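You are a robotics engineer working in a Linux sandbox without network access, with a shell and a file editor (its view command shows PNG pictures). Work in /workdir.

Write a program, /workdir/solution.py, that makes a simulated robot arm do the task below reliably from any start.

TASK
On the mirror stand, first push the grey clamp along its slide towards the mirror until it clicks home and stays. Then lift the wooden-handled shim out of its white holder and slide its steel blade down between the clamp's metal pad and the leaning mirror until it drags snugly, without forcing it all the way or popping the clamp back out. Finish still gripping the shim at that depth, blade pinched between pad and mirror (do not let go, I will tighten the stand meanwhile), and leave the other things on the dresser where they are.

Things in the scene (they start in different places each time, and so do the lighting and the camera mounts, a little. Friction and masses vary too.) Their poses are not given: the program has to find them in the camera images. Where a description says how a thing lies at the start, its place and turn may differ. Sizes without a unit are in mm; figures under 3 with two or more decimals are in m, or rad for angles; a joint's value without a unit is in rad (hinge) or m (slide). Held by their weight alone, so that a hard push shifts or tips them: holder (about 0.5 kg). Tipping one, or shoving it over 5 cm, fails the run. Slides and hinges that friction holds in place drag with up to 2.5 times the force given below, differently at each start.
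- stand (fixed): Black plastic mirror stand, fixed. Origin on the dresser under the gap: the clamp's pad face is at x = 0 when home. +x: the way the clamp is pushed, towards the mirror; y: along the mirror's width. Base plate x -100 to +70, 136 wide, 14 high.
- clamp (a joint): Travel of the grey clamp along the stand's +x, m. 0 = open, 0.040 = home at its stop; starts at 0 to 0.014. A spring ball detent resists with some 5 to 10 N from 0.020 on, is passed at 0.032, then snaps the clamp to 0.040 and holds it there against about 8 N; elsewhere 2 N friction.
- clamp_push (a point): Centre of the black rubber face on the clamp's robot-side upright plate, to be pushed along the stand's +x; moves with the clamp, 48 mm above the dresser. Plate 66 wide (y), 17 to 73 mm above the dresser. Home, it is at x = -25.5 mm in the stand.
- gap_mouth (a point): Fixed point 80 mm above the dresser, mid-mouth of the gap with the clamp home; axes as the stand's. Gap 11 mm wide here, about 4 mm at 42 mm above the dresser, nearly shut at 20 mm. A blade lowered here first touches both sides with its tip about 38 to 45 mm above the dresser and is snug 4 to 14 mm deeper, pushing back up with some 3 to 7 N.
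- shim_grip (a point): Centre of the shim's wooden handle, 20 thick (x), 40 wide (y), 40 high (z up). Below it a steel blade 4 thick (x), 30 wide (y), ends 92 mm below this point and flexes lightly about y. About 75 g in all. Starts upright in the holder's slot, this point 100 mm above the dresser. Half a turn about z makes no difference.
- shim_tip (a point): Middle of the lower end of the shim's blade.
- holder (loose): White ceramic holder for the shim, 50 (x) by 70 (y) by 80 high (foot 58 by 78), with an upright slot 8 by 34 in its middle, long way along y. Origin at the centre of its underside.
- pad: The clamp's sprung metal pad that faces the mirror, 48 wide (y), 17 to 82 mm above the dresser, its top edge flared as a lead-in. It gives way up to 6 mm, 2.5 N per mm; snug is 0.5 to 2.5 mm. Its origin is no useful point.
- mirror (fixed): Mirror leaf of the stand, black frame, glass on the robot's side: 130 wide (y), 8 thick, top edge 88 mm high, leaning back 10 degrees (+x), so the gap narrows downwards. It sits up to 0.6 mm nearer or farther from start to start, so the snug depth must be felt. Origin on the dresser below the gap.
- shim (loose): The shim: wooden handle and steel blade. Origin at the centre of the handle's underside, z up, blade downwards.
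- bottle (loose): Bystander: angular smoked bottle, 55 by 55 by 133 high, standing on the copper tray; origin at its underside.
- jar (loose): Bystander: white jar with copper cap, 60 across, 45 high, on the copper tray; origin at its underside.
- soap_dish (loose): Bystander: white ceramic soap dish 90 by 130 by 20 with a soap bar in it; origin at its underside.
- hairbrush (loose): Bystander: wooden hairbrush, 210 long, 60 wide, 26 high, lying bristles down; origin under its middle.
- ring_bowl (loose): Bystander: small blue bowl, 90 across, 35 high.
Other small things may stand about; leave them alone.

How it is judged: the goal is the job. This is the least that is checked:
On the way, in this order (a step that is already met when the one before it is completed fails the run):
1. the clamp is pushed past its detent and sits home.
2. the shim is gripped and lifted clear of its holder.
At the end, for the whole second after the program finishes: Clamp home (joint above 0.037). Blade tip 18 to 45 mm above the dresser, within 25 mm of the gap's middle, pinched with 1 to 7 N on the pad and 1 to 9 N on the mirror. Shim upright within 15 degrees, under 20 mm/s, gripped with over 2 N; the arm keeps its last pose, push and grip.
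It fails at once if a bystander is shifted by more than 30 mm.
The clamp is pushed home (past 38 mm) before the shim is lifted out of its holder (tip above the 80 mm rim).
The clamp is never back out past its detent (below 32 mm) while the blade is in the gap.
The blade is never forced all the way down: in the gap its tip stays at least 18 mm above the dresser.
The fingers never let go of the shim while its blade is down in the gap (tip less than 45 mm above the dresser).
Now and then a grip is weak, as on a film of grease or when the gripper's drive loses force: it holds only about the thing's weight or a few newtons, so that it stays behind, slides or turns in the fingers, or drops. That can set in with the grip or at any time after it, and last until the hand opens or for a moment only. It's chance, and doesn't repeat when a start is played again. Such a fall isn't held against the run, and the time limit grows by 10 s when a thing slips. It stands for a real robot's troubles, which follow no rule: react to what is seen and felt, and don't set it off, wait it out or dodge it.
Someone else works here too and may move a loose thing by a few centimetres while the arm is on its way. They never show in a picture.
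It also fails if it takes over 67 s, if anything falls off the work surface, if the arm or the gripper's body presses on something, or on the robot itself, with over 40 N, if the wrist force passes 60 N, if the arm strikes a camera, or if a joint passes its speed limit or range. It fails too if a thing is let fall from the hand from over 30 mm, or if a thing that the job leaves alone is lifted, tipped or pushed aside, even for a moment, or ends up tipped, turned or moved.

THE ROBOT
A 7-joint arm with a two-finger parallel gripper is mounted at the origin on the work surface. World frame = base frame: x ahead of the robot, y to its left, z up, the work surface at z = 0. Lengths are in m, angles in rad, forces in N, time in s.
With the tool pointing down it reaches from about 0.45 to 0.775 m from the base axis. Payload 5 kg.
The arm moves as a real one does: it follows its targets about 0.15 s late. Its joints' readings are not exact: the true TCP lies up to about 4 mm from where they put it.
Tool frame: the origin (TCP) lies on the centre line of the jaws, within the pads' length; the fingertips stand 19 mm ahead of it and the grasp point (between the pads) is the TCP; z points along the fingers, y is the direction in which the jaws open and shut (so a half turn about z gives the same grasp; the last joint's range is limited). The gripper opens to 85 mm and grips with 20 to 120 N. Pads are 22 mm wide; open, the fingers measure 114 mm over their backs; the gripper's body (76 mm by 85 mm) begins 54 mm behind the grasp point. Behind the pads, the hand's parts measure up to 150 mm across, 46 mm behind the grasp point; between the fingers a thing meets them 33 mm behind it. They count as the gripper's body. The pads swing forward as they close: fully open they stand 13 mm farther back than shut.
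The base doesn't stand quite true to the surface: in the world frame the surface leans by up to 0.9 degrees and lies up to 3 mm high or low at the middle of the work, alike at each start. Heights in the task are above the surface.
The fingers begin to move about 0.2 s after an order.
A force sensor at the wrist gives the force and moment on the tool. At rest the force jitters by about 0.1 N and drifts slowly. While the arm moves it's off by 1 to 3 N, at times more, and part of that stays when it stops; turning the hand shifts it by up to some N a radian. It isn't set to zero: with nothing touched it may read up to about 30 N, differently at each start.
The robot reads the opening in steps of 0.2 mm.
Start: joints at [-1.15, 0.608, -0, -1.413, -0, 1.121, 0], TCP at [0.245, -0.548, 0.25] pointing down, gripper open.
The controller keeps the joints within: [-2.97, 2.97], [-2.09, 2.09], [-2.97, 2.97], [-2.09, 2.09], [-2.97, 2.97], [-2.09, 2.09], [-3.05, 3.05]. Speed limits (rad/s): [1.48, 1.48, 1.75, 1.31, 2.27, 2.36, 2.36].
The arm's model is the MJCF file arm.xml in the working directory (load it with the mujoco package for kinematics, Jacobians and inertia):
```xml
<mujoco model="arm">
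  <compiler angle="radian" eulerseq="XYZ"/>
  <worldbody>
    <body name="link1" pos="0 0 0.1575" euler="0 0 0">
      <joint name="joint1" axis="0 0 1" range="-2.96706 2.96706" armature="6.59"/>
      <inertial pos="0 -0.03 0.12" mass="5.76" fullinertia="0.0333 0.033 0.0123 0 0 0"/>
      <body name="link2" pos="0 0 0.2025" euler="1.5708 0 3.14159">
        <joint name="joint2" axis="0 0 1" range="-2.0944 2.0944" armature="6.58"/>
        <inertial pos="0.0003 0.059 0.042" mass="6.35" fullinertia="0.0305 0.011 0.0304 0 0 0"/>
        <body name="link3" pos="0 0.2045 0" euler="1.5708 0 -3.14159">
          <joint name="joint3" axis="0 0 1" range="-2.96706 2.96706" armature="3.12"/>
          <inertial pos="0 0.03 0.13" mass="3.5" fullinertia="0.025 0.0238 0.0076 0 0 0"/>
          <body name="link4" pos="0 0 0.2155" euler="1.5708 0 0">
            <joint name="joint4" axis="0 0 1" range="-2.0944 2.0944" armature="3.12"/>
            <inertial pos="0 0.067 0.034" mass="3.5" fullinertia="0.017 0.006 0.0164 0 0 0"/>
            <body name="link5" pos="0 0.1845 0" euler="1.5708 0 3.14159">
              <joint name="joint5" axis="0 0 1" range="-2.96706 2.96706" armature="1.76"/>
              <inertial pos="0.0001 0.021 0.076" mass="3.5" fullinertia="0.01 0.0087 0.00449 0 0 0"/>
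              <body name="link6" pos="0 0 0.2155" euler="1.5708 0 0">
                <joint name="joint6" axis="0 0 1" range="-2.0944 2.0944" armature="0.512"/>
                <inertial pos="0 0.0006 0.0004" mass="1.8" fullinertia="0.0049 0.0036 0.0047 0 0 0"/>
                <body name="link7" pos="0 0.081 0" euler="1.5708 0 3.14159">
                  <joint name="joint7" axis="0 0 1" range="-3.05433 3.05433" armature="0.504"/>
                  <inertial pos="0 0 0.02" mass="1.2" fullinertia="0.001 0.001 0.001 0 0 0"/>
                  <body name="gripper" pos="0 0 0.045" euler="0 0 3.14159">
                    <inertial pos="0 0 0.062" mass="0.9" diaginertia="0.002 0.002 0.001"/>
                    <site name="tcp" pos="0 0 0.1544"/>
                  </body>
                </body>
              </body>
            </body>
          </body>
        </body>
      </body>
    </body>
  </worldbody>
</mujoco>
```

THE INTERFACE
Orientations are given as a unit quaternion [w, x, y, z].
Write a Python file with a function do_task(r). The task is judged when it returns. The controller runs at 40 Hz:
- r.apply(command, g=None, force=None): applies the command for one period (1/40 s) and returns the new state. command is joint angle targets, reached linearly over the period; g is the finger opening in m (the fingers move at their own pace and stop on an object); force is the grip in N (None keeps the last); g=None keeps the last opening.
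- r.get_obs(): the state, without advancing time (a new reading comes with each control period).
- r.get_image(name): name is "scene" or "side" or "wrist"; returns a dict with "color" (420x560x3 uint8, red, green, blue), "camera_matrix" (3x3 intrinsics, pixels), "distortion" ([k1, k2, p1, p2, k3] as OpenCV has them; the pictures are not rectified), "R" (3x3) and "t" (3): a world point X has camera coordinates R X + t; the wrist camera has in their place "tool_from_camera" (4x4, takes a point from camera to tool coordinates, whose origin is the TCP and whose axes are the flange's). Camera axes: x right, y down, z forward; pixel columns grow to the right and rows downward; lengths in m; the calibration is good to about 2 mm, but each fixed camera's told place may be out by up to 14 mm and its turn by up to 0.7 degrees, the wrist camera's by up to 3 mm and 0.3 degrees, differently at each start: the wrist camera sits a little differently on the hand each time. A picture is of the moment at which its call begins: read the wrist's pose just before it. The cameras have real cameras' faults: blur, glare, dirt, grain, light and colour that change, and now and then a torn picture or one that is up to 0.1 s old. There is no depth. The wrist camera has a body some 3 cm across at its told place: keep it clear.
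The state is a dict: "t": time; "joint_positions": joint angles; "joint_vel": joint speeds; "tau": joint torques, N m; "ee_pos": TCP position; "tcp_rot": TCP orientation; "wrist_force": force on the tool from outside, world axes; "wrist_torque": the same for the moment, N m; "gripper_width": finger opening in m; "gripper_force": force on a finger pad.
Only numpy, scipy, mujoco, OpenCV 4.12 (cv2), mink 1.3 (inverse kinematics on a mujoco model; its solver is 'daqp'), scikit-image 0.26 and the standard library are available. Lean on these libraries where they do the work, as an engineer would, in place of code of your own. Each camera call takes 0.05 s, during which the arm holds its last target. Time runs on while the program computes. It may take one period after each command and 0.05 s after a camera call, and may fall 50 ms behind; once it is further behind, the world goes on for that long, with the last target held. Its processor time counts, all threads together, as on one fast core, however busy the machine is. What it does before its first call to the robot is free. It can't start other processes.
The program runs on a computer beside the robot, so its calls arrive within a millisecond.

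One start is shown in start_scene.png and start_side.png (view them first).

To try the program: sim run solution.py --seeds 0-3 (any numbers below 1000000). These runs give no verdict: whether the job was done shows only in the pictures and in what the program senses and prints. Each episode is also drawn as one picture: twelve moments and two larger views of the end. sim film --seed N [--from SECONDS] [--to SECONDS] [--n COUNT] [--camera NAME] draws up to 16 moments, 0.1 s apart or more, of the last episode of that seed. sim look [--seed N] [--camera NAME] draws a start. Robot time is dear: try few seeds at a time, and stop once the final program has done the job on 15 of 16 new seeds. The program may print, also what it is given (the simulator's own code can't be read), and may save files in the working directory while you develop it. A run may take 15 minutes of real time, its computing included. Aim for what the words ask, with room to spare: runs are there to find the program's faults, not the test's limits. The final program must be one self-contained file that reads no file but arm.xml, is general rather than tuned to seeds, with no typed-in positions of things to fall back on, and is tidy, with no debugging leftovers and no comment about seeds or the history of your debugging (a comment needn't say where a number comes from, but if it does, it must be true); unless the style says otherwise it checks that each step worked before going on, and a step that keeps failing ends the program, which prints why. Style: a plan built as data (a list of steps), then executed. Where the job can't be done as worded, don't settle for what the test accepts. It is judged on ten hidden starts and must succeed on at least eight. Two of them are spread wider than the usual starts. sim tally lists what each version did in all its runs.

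```bash
cd /workdir; ls -la; sim --help; nproc
```

View /workdir/start_scene.png

View /workdir/start_side.png

```text
total 496
drwxr-xr-x  3 agent agent   4096 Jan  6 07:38 .
drwxr-xr-x 23 root  root    4096 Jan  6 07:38 ..
-rw-r--r--  1 agent agent   2247 Jan  1  1970 arm.xml
drwxr-xr-x  2 agent agent   4096 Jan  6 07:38 pics
-rw-r--r--  1 agent agent 226957 Jan  1  1970 start_scene.png
-rw-r--r--  1 agent agent 260267 Jan  1  1970 start_side.png
usage: sim [-h] {run,look,film,tally} ...

positional arguments:
  {run,look,film,tally}

options:
  -h, --help            show this help message and exit
4
```

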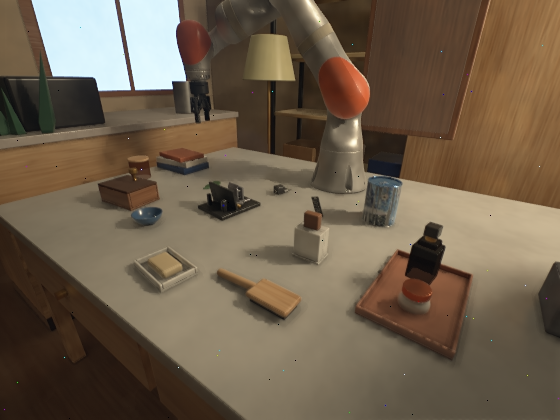

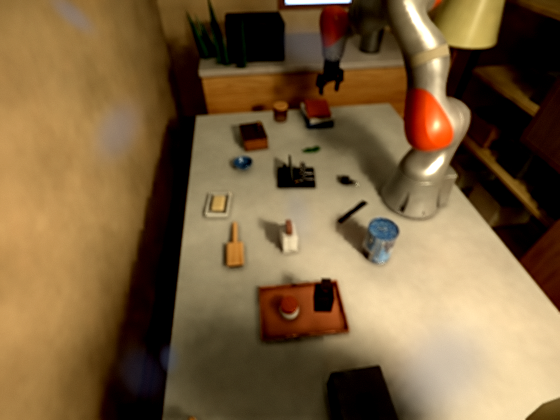

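```bash
cd /workdir; for c in run look film tally; do sim $c --help; done; ls pics; sim tally; python -c "import sys;print(sys.version)"; pip list 2>/dev/null
```

```bash
cd /workdir; for s in 1 2 3; do sim look --seed $s; done; sim look --seed 0 --camera wrist; ls pics
```

```text
usage: sim run [-h] [--seeds SEEDS] [--film] program

positional arguments:
  program

options:
  -h, --help     show this help message and exit
  --seeds SEEDS
  --film
usage: sim look [-h] [--seed SEED] [--camera CAMERA]

options:
  -h, --help       show this help message and exit
  --seed SEED
  --camera CAMERA
usage: sim film [-h] [--seed SEED] [--from START] [--to STOP] [--n N]
                [--camera CAMERA]

options:
  -h, --help       show this help message and exit
  --seed SEED
  --from START
  --to STOP
  --n N
  --camera CAMERA
usage: sim tally [-h] [program]

positional arguments:
  program

options:
  -h, --help  show this help message and exit
no runs yet
3.13.15 (main, Aug  5 2026, 12:25:43) [GCC 15.3.0]
```

```text
picture: /workdir/pics/look_1.png
picture: /workdir/pics/look_2.png
picture: /workdir/pics/look_3.png
picture: /workdir/pics/look_4.png
look_1.png
look_2.png
look_3.png
look_4.png
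```

View /workdir/pics/look_1.png

View /workdir/pics/look_2.png

View /workdir/pics/look_3.png

View /workdir/pics/look_4.png

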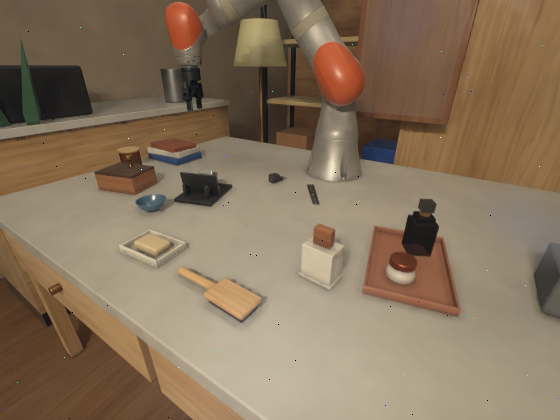

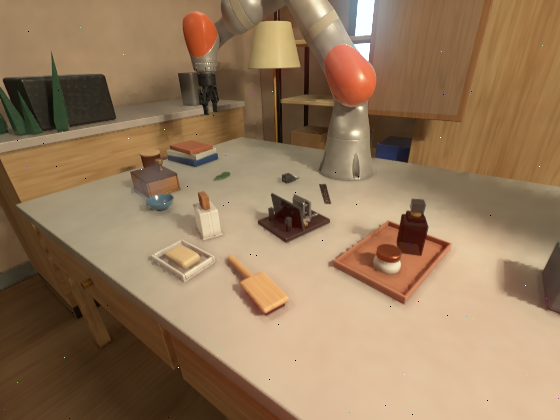

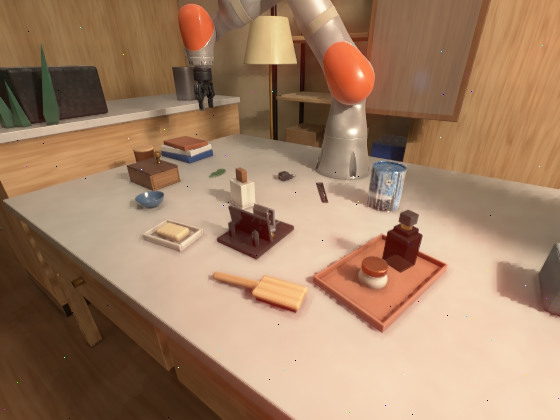

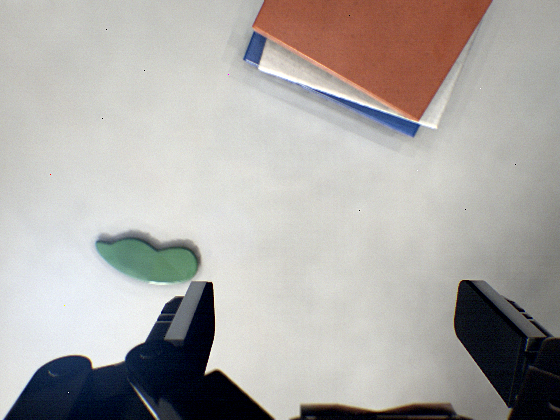

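```bash
mkdir -p /workdir/dev/data; cd /workdir; cat > dev/base.py <<'EOF'
import numpy as np, mujoco, cv2, pickle, time
from scipy.spatial.transform import Rotation as Rot, Slerp
m=mujoco.MjModel.from_xml_path('arm.xml'); d=mujoco.MjData(m)
def fk(q):
    d.qpos[:]=q; mujoco.mj_kinematics(m,d); mujoco.mj_comPos(m,d)
    return d.site_xpos[0].copy(), d.site_xmat[0].reshape(3,3).copy()
def ik(q,p,R,n=30):
    q=q.copy(); J=np.zeros((6,7))
    for i in range(n):
        pp,RR=fk(q); e=np.r_[p-pp,Rot.from_matrix(R@RR.T).as_rotvec()]
        if np.linalg.norm(e)<1e-6: break
        mujoco.mj_jacSite(m,d,J[:3],J[3:],0); J[:,2]=0
        q+=J.T@np.linalg.solve(J@J.T+1e-5*np.eye(6),e)
    return q
def down(yaw):
    return Rot.from_euler('z',yaw).as_matrix()@np.diag([-1.,1,-1])
def pose(o):
    return fk(o['joint_positions'])
def movej(r,q0,q1,T=None,**k):
    T=T or max(0.5,np.max(np.abs(q1-q0)/np.array([1.48,1.48,1.75,1.31,2.27,2.36,2.36]))*1.875/0.7)
    n=int(T*40)
    for i in range(1,n+1):
        s=i/n; s=s**3*(10-15*s+6*s*s); r.apply(q0+(q1-q0)*s,**k)
    for i in range(14): r.apply(q1)
    return q1
def snap(r,name):
    o=r.get_obs(); im=r.get_image(name); im=dict(im); im['obs']=dict(o); im['name']=name; return im
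EOF
cat > dev/e1_body.py <<'EOF'
def do_task(r):
    o=r.get_obs(); print(o); q=np.array(o['joint_positions']); print(fk(q))
    S=[snap(r,n) for n in ['scene','side','wrist']]
    for s in S: print({k:v for k,v in s.items() if k not in('color','obs')})
    for p in [(0.55,-0.15,0.33),(0.55,0.12,0.33)]:
        q1=q
        p0,R0=fk(q)
        sl=Slerp([0,1],Rot.from_matrix([R0,down(0)]))
        for s in np.linspace(0,1,20): q1=ik(q1,p0+(np.array(p)-p0)*s,sl(s).as_matrix())
        q=movej(r,q,q1); print(q)
        S.append(snap(r,'wrist'))
    pickle.dump(S,open('dev/data/e1_%d.pkl'%(time.time()*10%1e6),'wb'))
EOF
cat dev/base.py dev/e1_body.py > dev/e1.py
python -c "
exec(open('dev/base.py').read())
print(fk(np.array([-1.15, 0.608, -0, -1.413, -0, 1.121, 0])), down(-1.15))"
sim run dev/e1.py --seeds 0; ls dev/data
```

```text
(array([ 0.24506876, -0.54760688,  0.25027134]), array([[ 4.08489616e-01, -9.12762952e-01, -1.65763502e-04],
       [-9.12762875e-01, -4.08489649e-01,  3.75001285e-04],
       [-4.09999955e-04, -1.88136008e-06, -9.99999916e-01]])) [[-0.40848744  0.91276394  0.        ]
 [ 0.91276394  0.40848744  0.        ]
 [ 0.          0.         -1.        ]]
seed 0: ran (6.35 s)
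  peaks (forces smoothed over 0.04 s; joint_speed as a share of its limit): {'wrist_N': 3.91, 'joint_speed': 0.7}
  printed:
    {'t': 0.0, 'joint_positions': array([-1.15000403e+00,  6.07797836e-01,  7.77020887e-06, -1.41319809e+00,
            1.95132286e-09,  1.12059068e+00,  7.77056283e-06]), 'joint_vel': array([-1.08622362e-03, -2.39586674e-04, -8.00111559e-04,  2.82144552e-04,
            4.91050822e-05,  1.63219294e-03,  3.75722499e-04]), 'tau': array([ 6.07920775e-01, -5.82918579e+01, -1.46886655e-01,  2.37764029e+01,
           -6.13961232e-01,  3.09511494e-02,  2.80727928e-02]), 'ee_pos': array([ 0.2450907 , -0.54764979,  0.25032308]), 'tcp_rot': array([-2.19756062e-07,  8.39190827e-01, -5.43837068e-01,  3.74214388e-06]), 'wrist_force': array([  3.70943817,   7.20881164, -12.07981588]), 'wrist_torque': array([ 0.22456983, -0.01429498,  0.05748832]), 'gripper_force': 0.0, 'gripper_width': 0.085425}
    (array([ 0.24508966, -0.54764894,  0.25032128]), array([[ 4.08484695e-01, -9.12765169e-01,  7.15283063e-06],
           [-9.12765169e-01, -4.08484695e-01, -5.10928730e-07],
           [ 3.38817979e-06, -6.32014809e-06, -1.00000000e+00]]))
    {'camera_matrix': array([[286.96111111,   0.        , 279.5       ],
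           [  0.        , 286.96111111, 209.5       ],
           [  0.        ,   0.        ,   1.        ]]), 'distortion': array([-0.0058,  0.0002,  0.    ,  0.    ,  0.    ]), 'R': array([[-0.57990323,  0.81457772,  0.013243  ],
           [ 0.37437545,  0.28088728, -0.88371113],
           [-0.72357119, -0.50750908, -0.46784535]]), 't': array([ 0.25712892, -0.1630143 ,  1.24888981]), 'name': 'scene'}
    {'camera_matrix': array([[307.76666667,   0.        , 283.56      ],
           [  0.        , 307.76666667, 205.73166667],
           [  0.        ,   0.        ,   1.        ]]), 'distortion': array([0., 0., 0., 0., 0.]), 'R': array([[-0.99113845,  0.12962369,  0.02902201],
           [ 0.0706586 ,  0.69949454, -0.71113624],
           [-0.11248084, -0.70278381, -0.70245496]]), 't': array([ 0.56144141, -0.03766506,  1.31181154]), 'name': 'side'}
    {'camera_matrix': array([[405.74625,   0.     , 280.305  ],
           [  0.     , 405.79875, 209.92   ],
           [  0.     ,   0.     ,   1.     ]]), 'distortion': array([ 6.880e-03, -5.563e-02, -2.800e-04,  6.000e-05,  3.767e-02]), 'tool_from_camera': array([[ 8.76580458e-05, -9.61519033e-01, -2.74738315e-01,
             6.96987866e-02],
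           [ 9.99999630e-01, -1.50829766e-04,  8.46928483e-04,
            -1.96798293e-02],
           [-8.55776572e-04, -2.74738287e-01,  9.61518664e-01,
            -1.23148175e-01],
           [ 0.00000000e+00,  0.00000000e+00,  0.00000000e+00,
             1.00000000e+00]]), 'name': 'wrist'}
    [-2.66256883e-01  4.69081853e-01  7.77020887e-06 -1.41751695e+00
     -5.27072612e-06  1.25499116e+00  2.87534801e+00]
    [ 2.14811057e-01  4.52762121e-01  7.77020887e-06 -1.44186435e+00
     -5.27221823e-06  1.24696352e+00  3.35641613e+00]
seed 0 drawn, picture: /workdir/pics/film_1_0.png
1 run
e1_211738.pkl
```

```bash
cd /workdir; sed -i 's/np.diag(\[-1.,1,-1\])/np.diag([1.,-1,-1])/' dev/base.py; cat > dev/show.py <<'EOF'
import sys,pickle,cv2,numpy as np
S=pickle.load(open(sys.argv[1],'rb')); idx=[int(i) for i in sys.argv[2].split(',')]; sc=float(sys.argv[3]) if len(sys.argv)>3 else 1.5
ims=[cv2.resize(S[i]['color'][...,::-1],None,fx=sc,fy=sc,interpolation=cv2.INTER_CUBIC) for i in idx]
if len(ims)>1 and len(ims)%2: ims.append(0*ims[0])
cv2.imwrite('dev/v.png',np.vstack([np.hstack(ims[i:i+2]) for i in range(0,len(ims),2)]))
EOF
python dev/show.py dev/data/e1_*.pkl 3,4
```

View /workdir/dev/v.png

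View /workdir/pics/film_1_0.png

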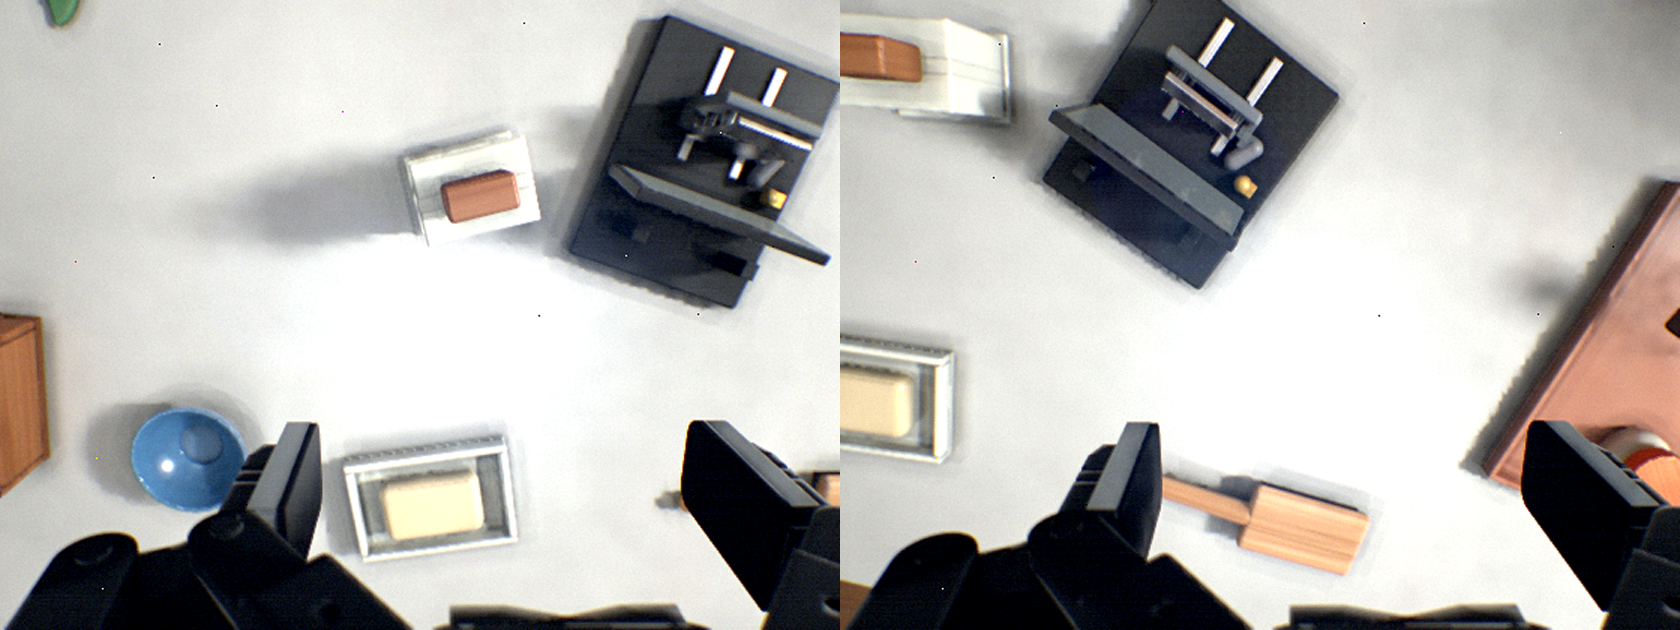

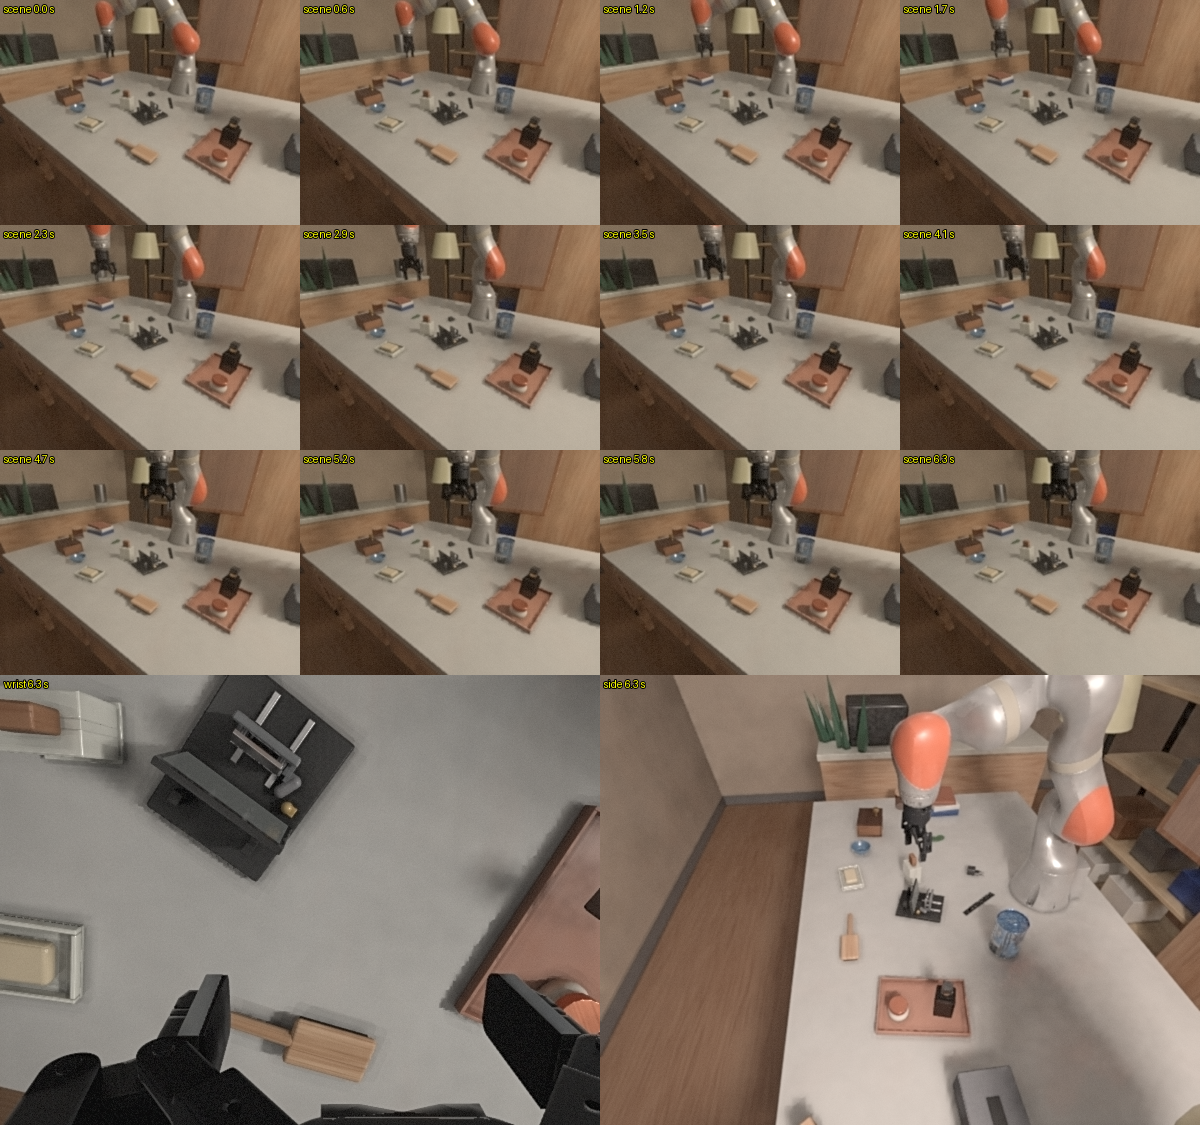

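```bash
cd /workdir; for s in $(seq 4 19); do sim look --seed $s >/dev/null; done; python -c "
import cv2,numpy as np
ims=[cv2.resize(cv2.imread('pics/look_%d.png'%i)[120:340,80:500],None,fx=1.1,fy=1.1) for i in range(5,21)]
cv2.imwrite('dev/v.png',np.vstack([np.hstack(ims[i:i+4]) for i in range(0,16,4)]))"
```

View /workdir/dev/v.png

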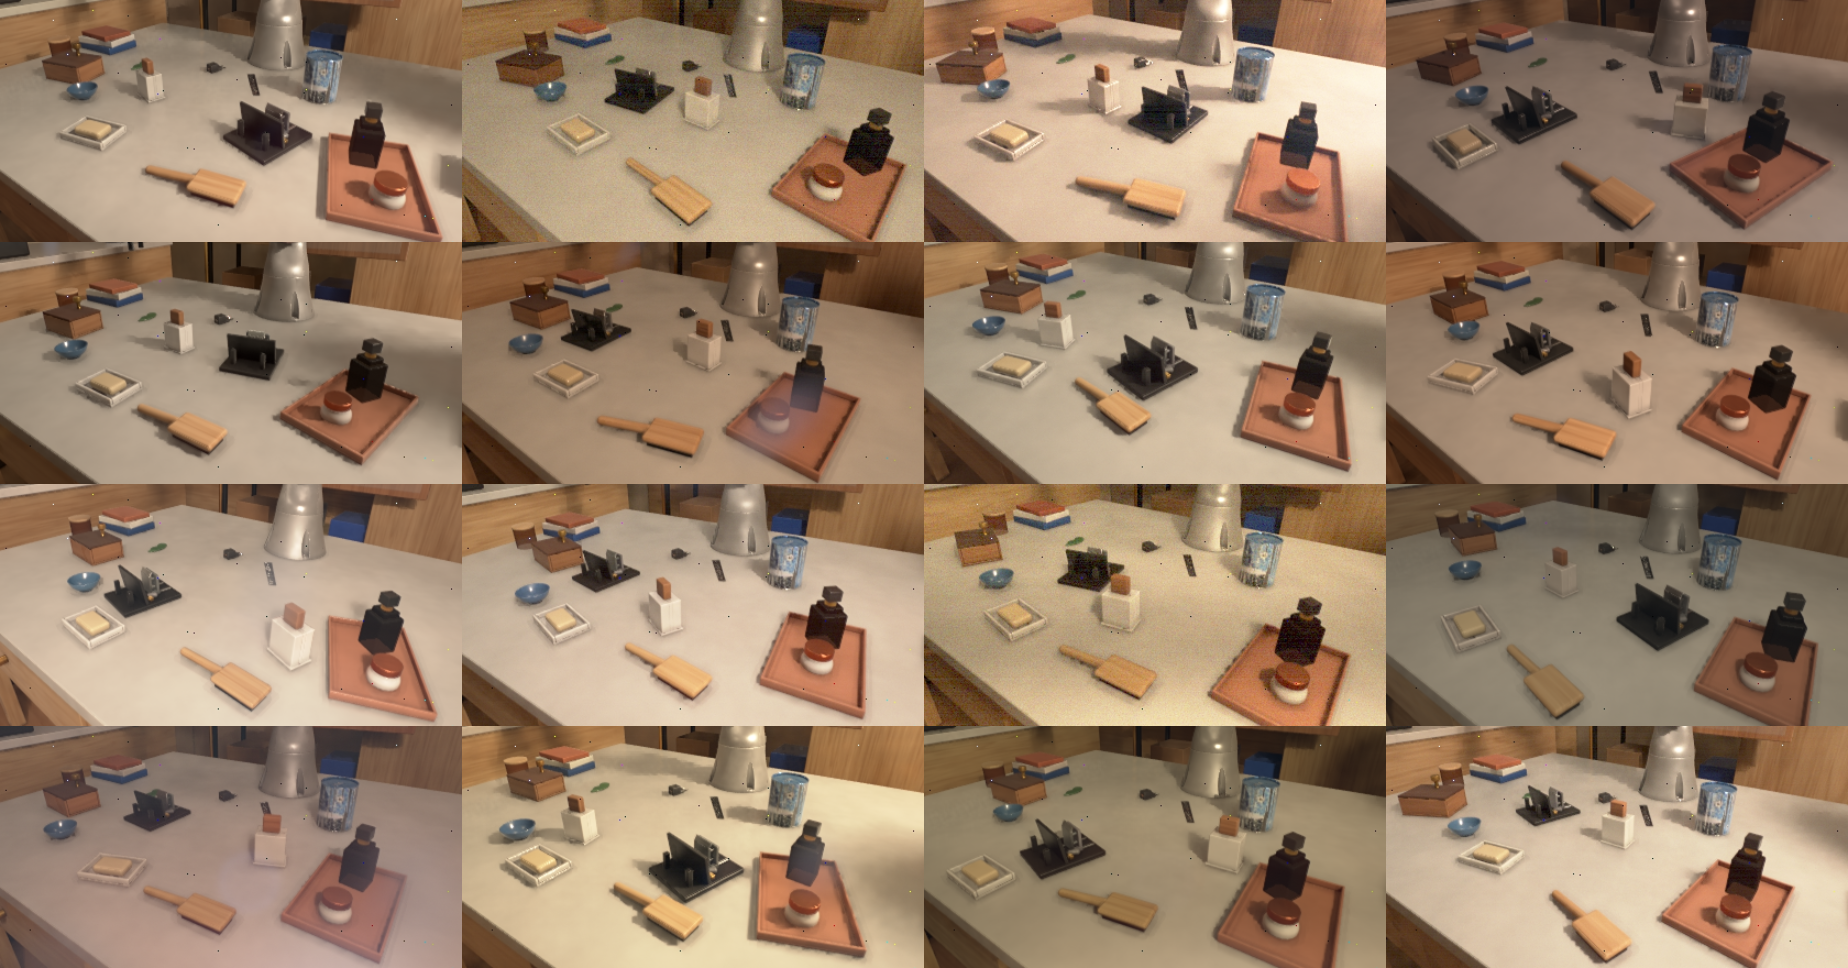

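```bash
cd /workdir; cat > dev/vis0.py <<'EOF'
class View:
    def __init__(s,im):
        s.img=im['color']; s.K=im['camera_matrix']; s.D=im['distortion']
        if 'tool_from_camera' in im:
            p,R=fk(im['obs']['joint_positions']); T=im['tool_from_camera']; s.tp,s.tR=p,R
            s.R=(R@T[:3,:3]).T; s.c=p+R@T[:3,3]
        else: s.R=im['R']; s.c=-s.R.T@im['t']
    def proj(s,X):
        Y=(np.asarray(X,float)-s.c)@s.R.T; x=Y[...,:2]/Y[...,2:]; r2=np.minimum((x*x).sum(-1,keepdims=True),1.)
        return x*(1+s.D[0]*r2+s.D[1]*r2**2+s.D[4]*r2**3)*[s.K[0,0],s.K[1,1]]+s.K[:2,2]
    def ray(s,uv):
        x=cv2.undistortPoints(np.array(uv,float).reshape(1,1,2),s.K,s.D).ravel(); return s.R.T@np.r_[x,1]
    def onz(s,uv,z):
        d=s.ray(uv); return s.c+d*(z-s.c[2])/d[2]
def plan(v,img,z,xs,ys):
    X,Y=np.meshgrid(xs,ys,indexing='ij'); uv=v.proj(np.dstack([X,Y,0*X+z])).astype(np.float32)
    img=img.astype(np.float32).copy(); img[280:]=np.nan
    return cv2.remap(img,uv[...,0],uv[...,1],cv2.INTER_LINEAR,borderValue=np.nan)
def boxsearch(M,xs,ys,half,ring):
    st=xs[1]-xs[0]; n=int((np.hypot(*half)+ring*1.5)/st)+1; g=np.arange(-n,n+1)*st; X,Y=np.meshgrid(g,g,indexing='ij'); best=(-9,)
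    for a in np.radians(np.arange(-90,90,5)):
        u=X*np.cos(a)+Y*np.sin(a); w=-X*np.sin(a)+Y*np.cos(a); e=np.maximum(abs(u)-half[0],abs(w)-half[1])
        k=(e<0)/(e<0).sum()-((e>0)&(e<ring))/((e>0)&(e<ring)).sum()
        S=cv2.filter2D(M,-1,k.astype(np.float32),borderType=cv2.BORDER_CONSTANT); i,j=np.unravel_index(S.argmax(),S.shape)
        best=max(best,(S[i,j],xs[i],ys[j],a))
    return best
def rough(V):
    D=[];H=[]
    xs=np.arange(.3,.85,.004); ys=np.arange(-.5,.5,.004); xh=np.arange(.35,.8,.0025); yh=np.arange(-.4,.4,.0025)
    for v in V:
        f=cv2.medianBlur(v.img,3).astype(np.float32); f/=np.median(f[:280].reshape(-1,3),0)
        D.append(plan(v,np.clip((0.7-f.max(2))/0.25,0,1),0.014,xs,ys))
        red=(f[...,0]-f[...,2])/(f[...,0]+f[...,2]+0.1)
        H.append(plan(v,np.clip((red-0.08)/0.12,0,1),0.115,xh,yh))
    D=np.nan_to_num(np.fmin.reduce(D)); H=np.nan_to_num(np.fmin.reduce(H))
    return boxsearch(D,xs,ys,(.085,.068),.02), boxsearch(H,xh,yh,(.01,.02),.015)
EOF
cat > dev/e2_body.py <<'EOF'
def goto(r,q,p,yaw,tilt=0):
    p0,R0=fk(q); y0=np.arctan2(R0[1,0],R0[0,0]); q1=q
    for s in np.linspace(0,1,12): q1=ik(q1,p0+(np.array(p)-p0)*s,down(y0+(yaw-y0)*s))
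    return movej(r,q,q1)
def do_task(r):
    o=r.get_obs(); q=np.array(o['joint_positions']); S=[]
    for p in [(0.61,-0.1,0.38),(0.61,0.1,0.38)]:
        q=goto(r,q,p,0); S.append(snap(r,'wrist'))
    st,h=rough([View(s) for s in S]); print(st,h)
    for (c,ds,z) in [(st,[-np.pi/2,0,np.pi/2],0.19),(h,[np.pi/2,0],0.19)]:
      for dy in ds:
        a=c[3]+dy; q=goto(r,q,(c[1]-0.03*np.cos(a),c[2]-0.03*np.sin(a),z),a); S.append(snap(r,'wrist'))
    S.append(snap(r,'scene'))
    import os
    pickle.dump(S,open('dev/data/e2_%d_%d.pkl'%(st[1]*1000,st[2]*1000+500),'wb'))
EOF
cat dev/base.py dev/vis0.py dev/e2_body.py > dev/e2.py
python - <<'EOF'
exec(open('dev/e2.py').read())
import glob
S=pickle.load(open(glob.glob('dev/data/e1*')[0],'rb')); t=time.time(); print(rough([View(s) for s in S[3:]]),time.time()-t)
EOF
```

```text
((np.float32(0.71712935), np.float64(0.5000000000000002), np.float64(0.024000000000000465), np.float64(-0.3490658503988659)), (np.float32(0.88702047), np.float64(0.5100000000000001), np.float64(-0.1349999999999998), np.float64(0.0))) 0.2660489082336426
```

```bash
cd /workdir; sim run dev/e2.py --seeds 4-7; ls -t dev/data
```

```text
seed 4: ran (15.8 s, 0.15 s of it while the program computed)
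  peaks (forces smoothed over 0.04 s; joint_speed as a share of its limit): {'wrist_N': 5.44, 'joint_speed': 0.69}
  printed:
    (np.float32(0.72305214), np.float64(0.5400000000000003), np.float64(0.22000000000000064), np.float64(-0.2617993877991494)) (np.float32(0.8206647), np.float64(0.5300000000000001), np.float64(-0.17749999999999982), np.float64(-0.6981317007977318))
seed 5: ran (14.05 s, 0.15 s of it while the program computed)
  peaks (forces smoothed over 0.04 s; joint_speed as a share of its limit): {'wrist_N': 5.44, 'joint_speed': 0.69}
  printed:
    (np.float32(0.76837236), np.float64(0.5200000000000002), np.float64(-0.12799999999999967), np.float64(0.17453292519943295)) (np.float32(0.8463244), np.float64(0.5175000000000001), np.float64(0.09000000000000041), np.float64(0.0))
seed 6: ran (14.84 s, 0.17 s of it while the program computed)
  peaks (forces smoothed over 0.04 s; joint_speed as a share of its limit): {'wrist_N': 5.44, 'joint_speed': 0.69}
  printed:
    (np.float32(0.68720275), np.float64(0.5200000000000002), np.float64(0.11600000000000055), np.float64(-0.17453292519943295)) (np.float32(0.88469493), np.float64(0.5450000000000002), np.float64(-0.054999999999999716), np.float64(-0.2617993877991494))
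seed 7: ran (15.06 s, 0.18 s of it while the program computed)
  peaks (forces smoothed over 0.04 s; joint_speed as a share of its limit): {'wrist_N': 5.44, 'joint_speed': 0.69}
  printed:
    (np.float32(0.78620577), np.float64(0.6560000000000004), np.float64(-0.09999999999999964), np.float64(-0.17453292519943295)) (np.float32(0.7933747), np.float64(0.7475000000000003), np.float64(0.24000000000000055), np.float64(-0.08726646259971647))
seed 4 drawn, picture: /workdir/pics/film_5_4.png
seed 5 drawn, picture: /workdir/pics/film_5_5.png
seed 6 drawn, picture: /workdir/pics/film_5_6.png
seed 7 drawn, picture: /workdir/pics/film_5_7.png
4 run
e2_540_720.pkl
e2_520_616.pkl
e2_656_400.pkl
e2_520_372.pkl
e1_211738.pkl
```

```bash
cd /workdir; python dev/show.py dev/data/e2_656_400.pkl 0,1,2,3,4,5 1.5; cp dev/v.png dev/v2.png; python dev/show.py dev/data/e2_520_616.pkl 2,3,4,5,6,0 1.5
```

View /workdir/dev/v.png

View /workdir/dev/v2.png

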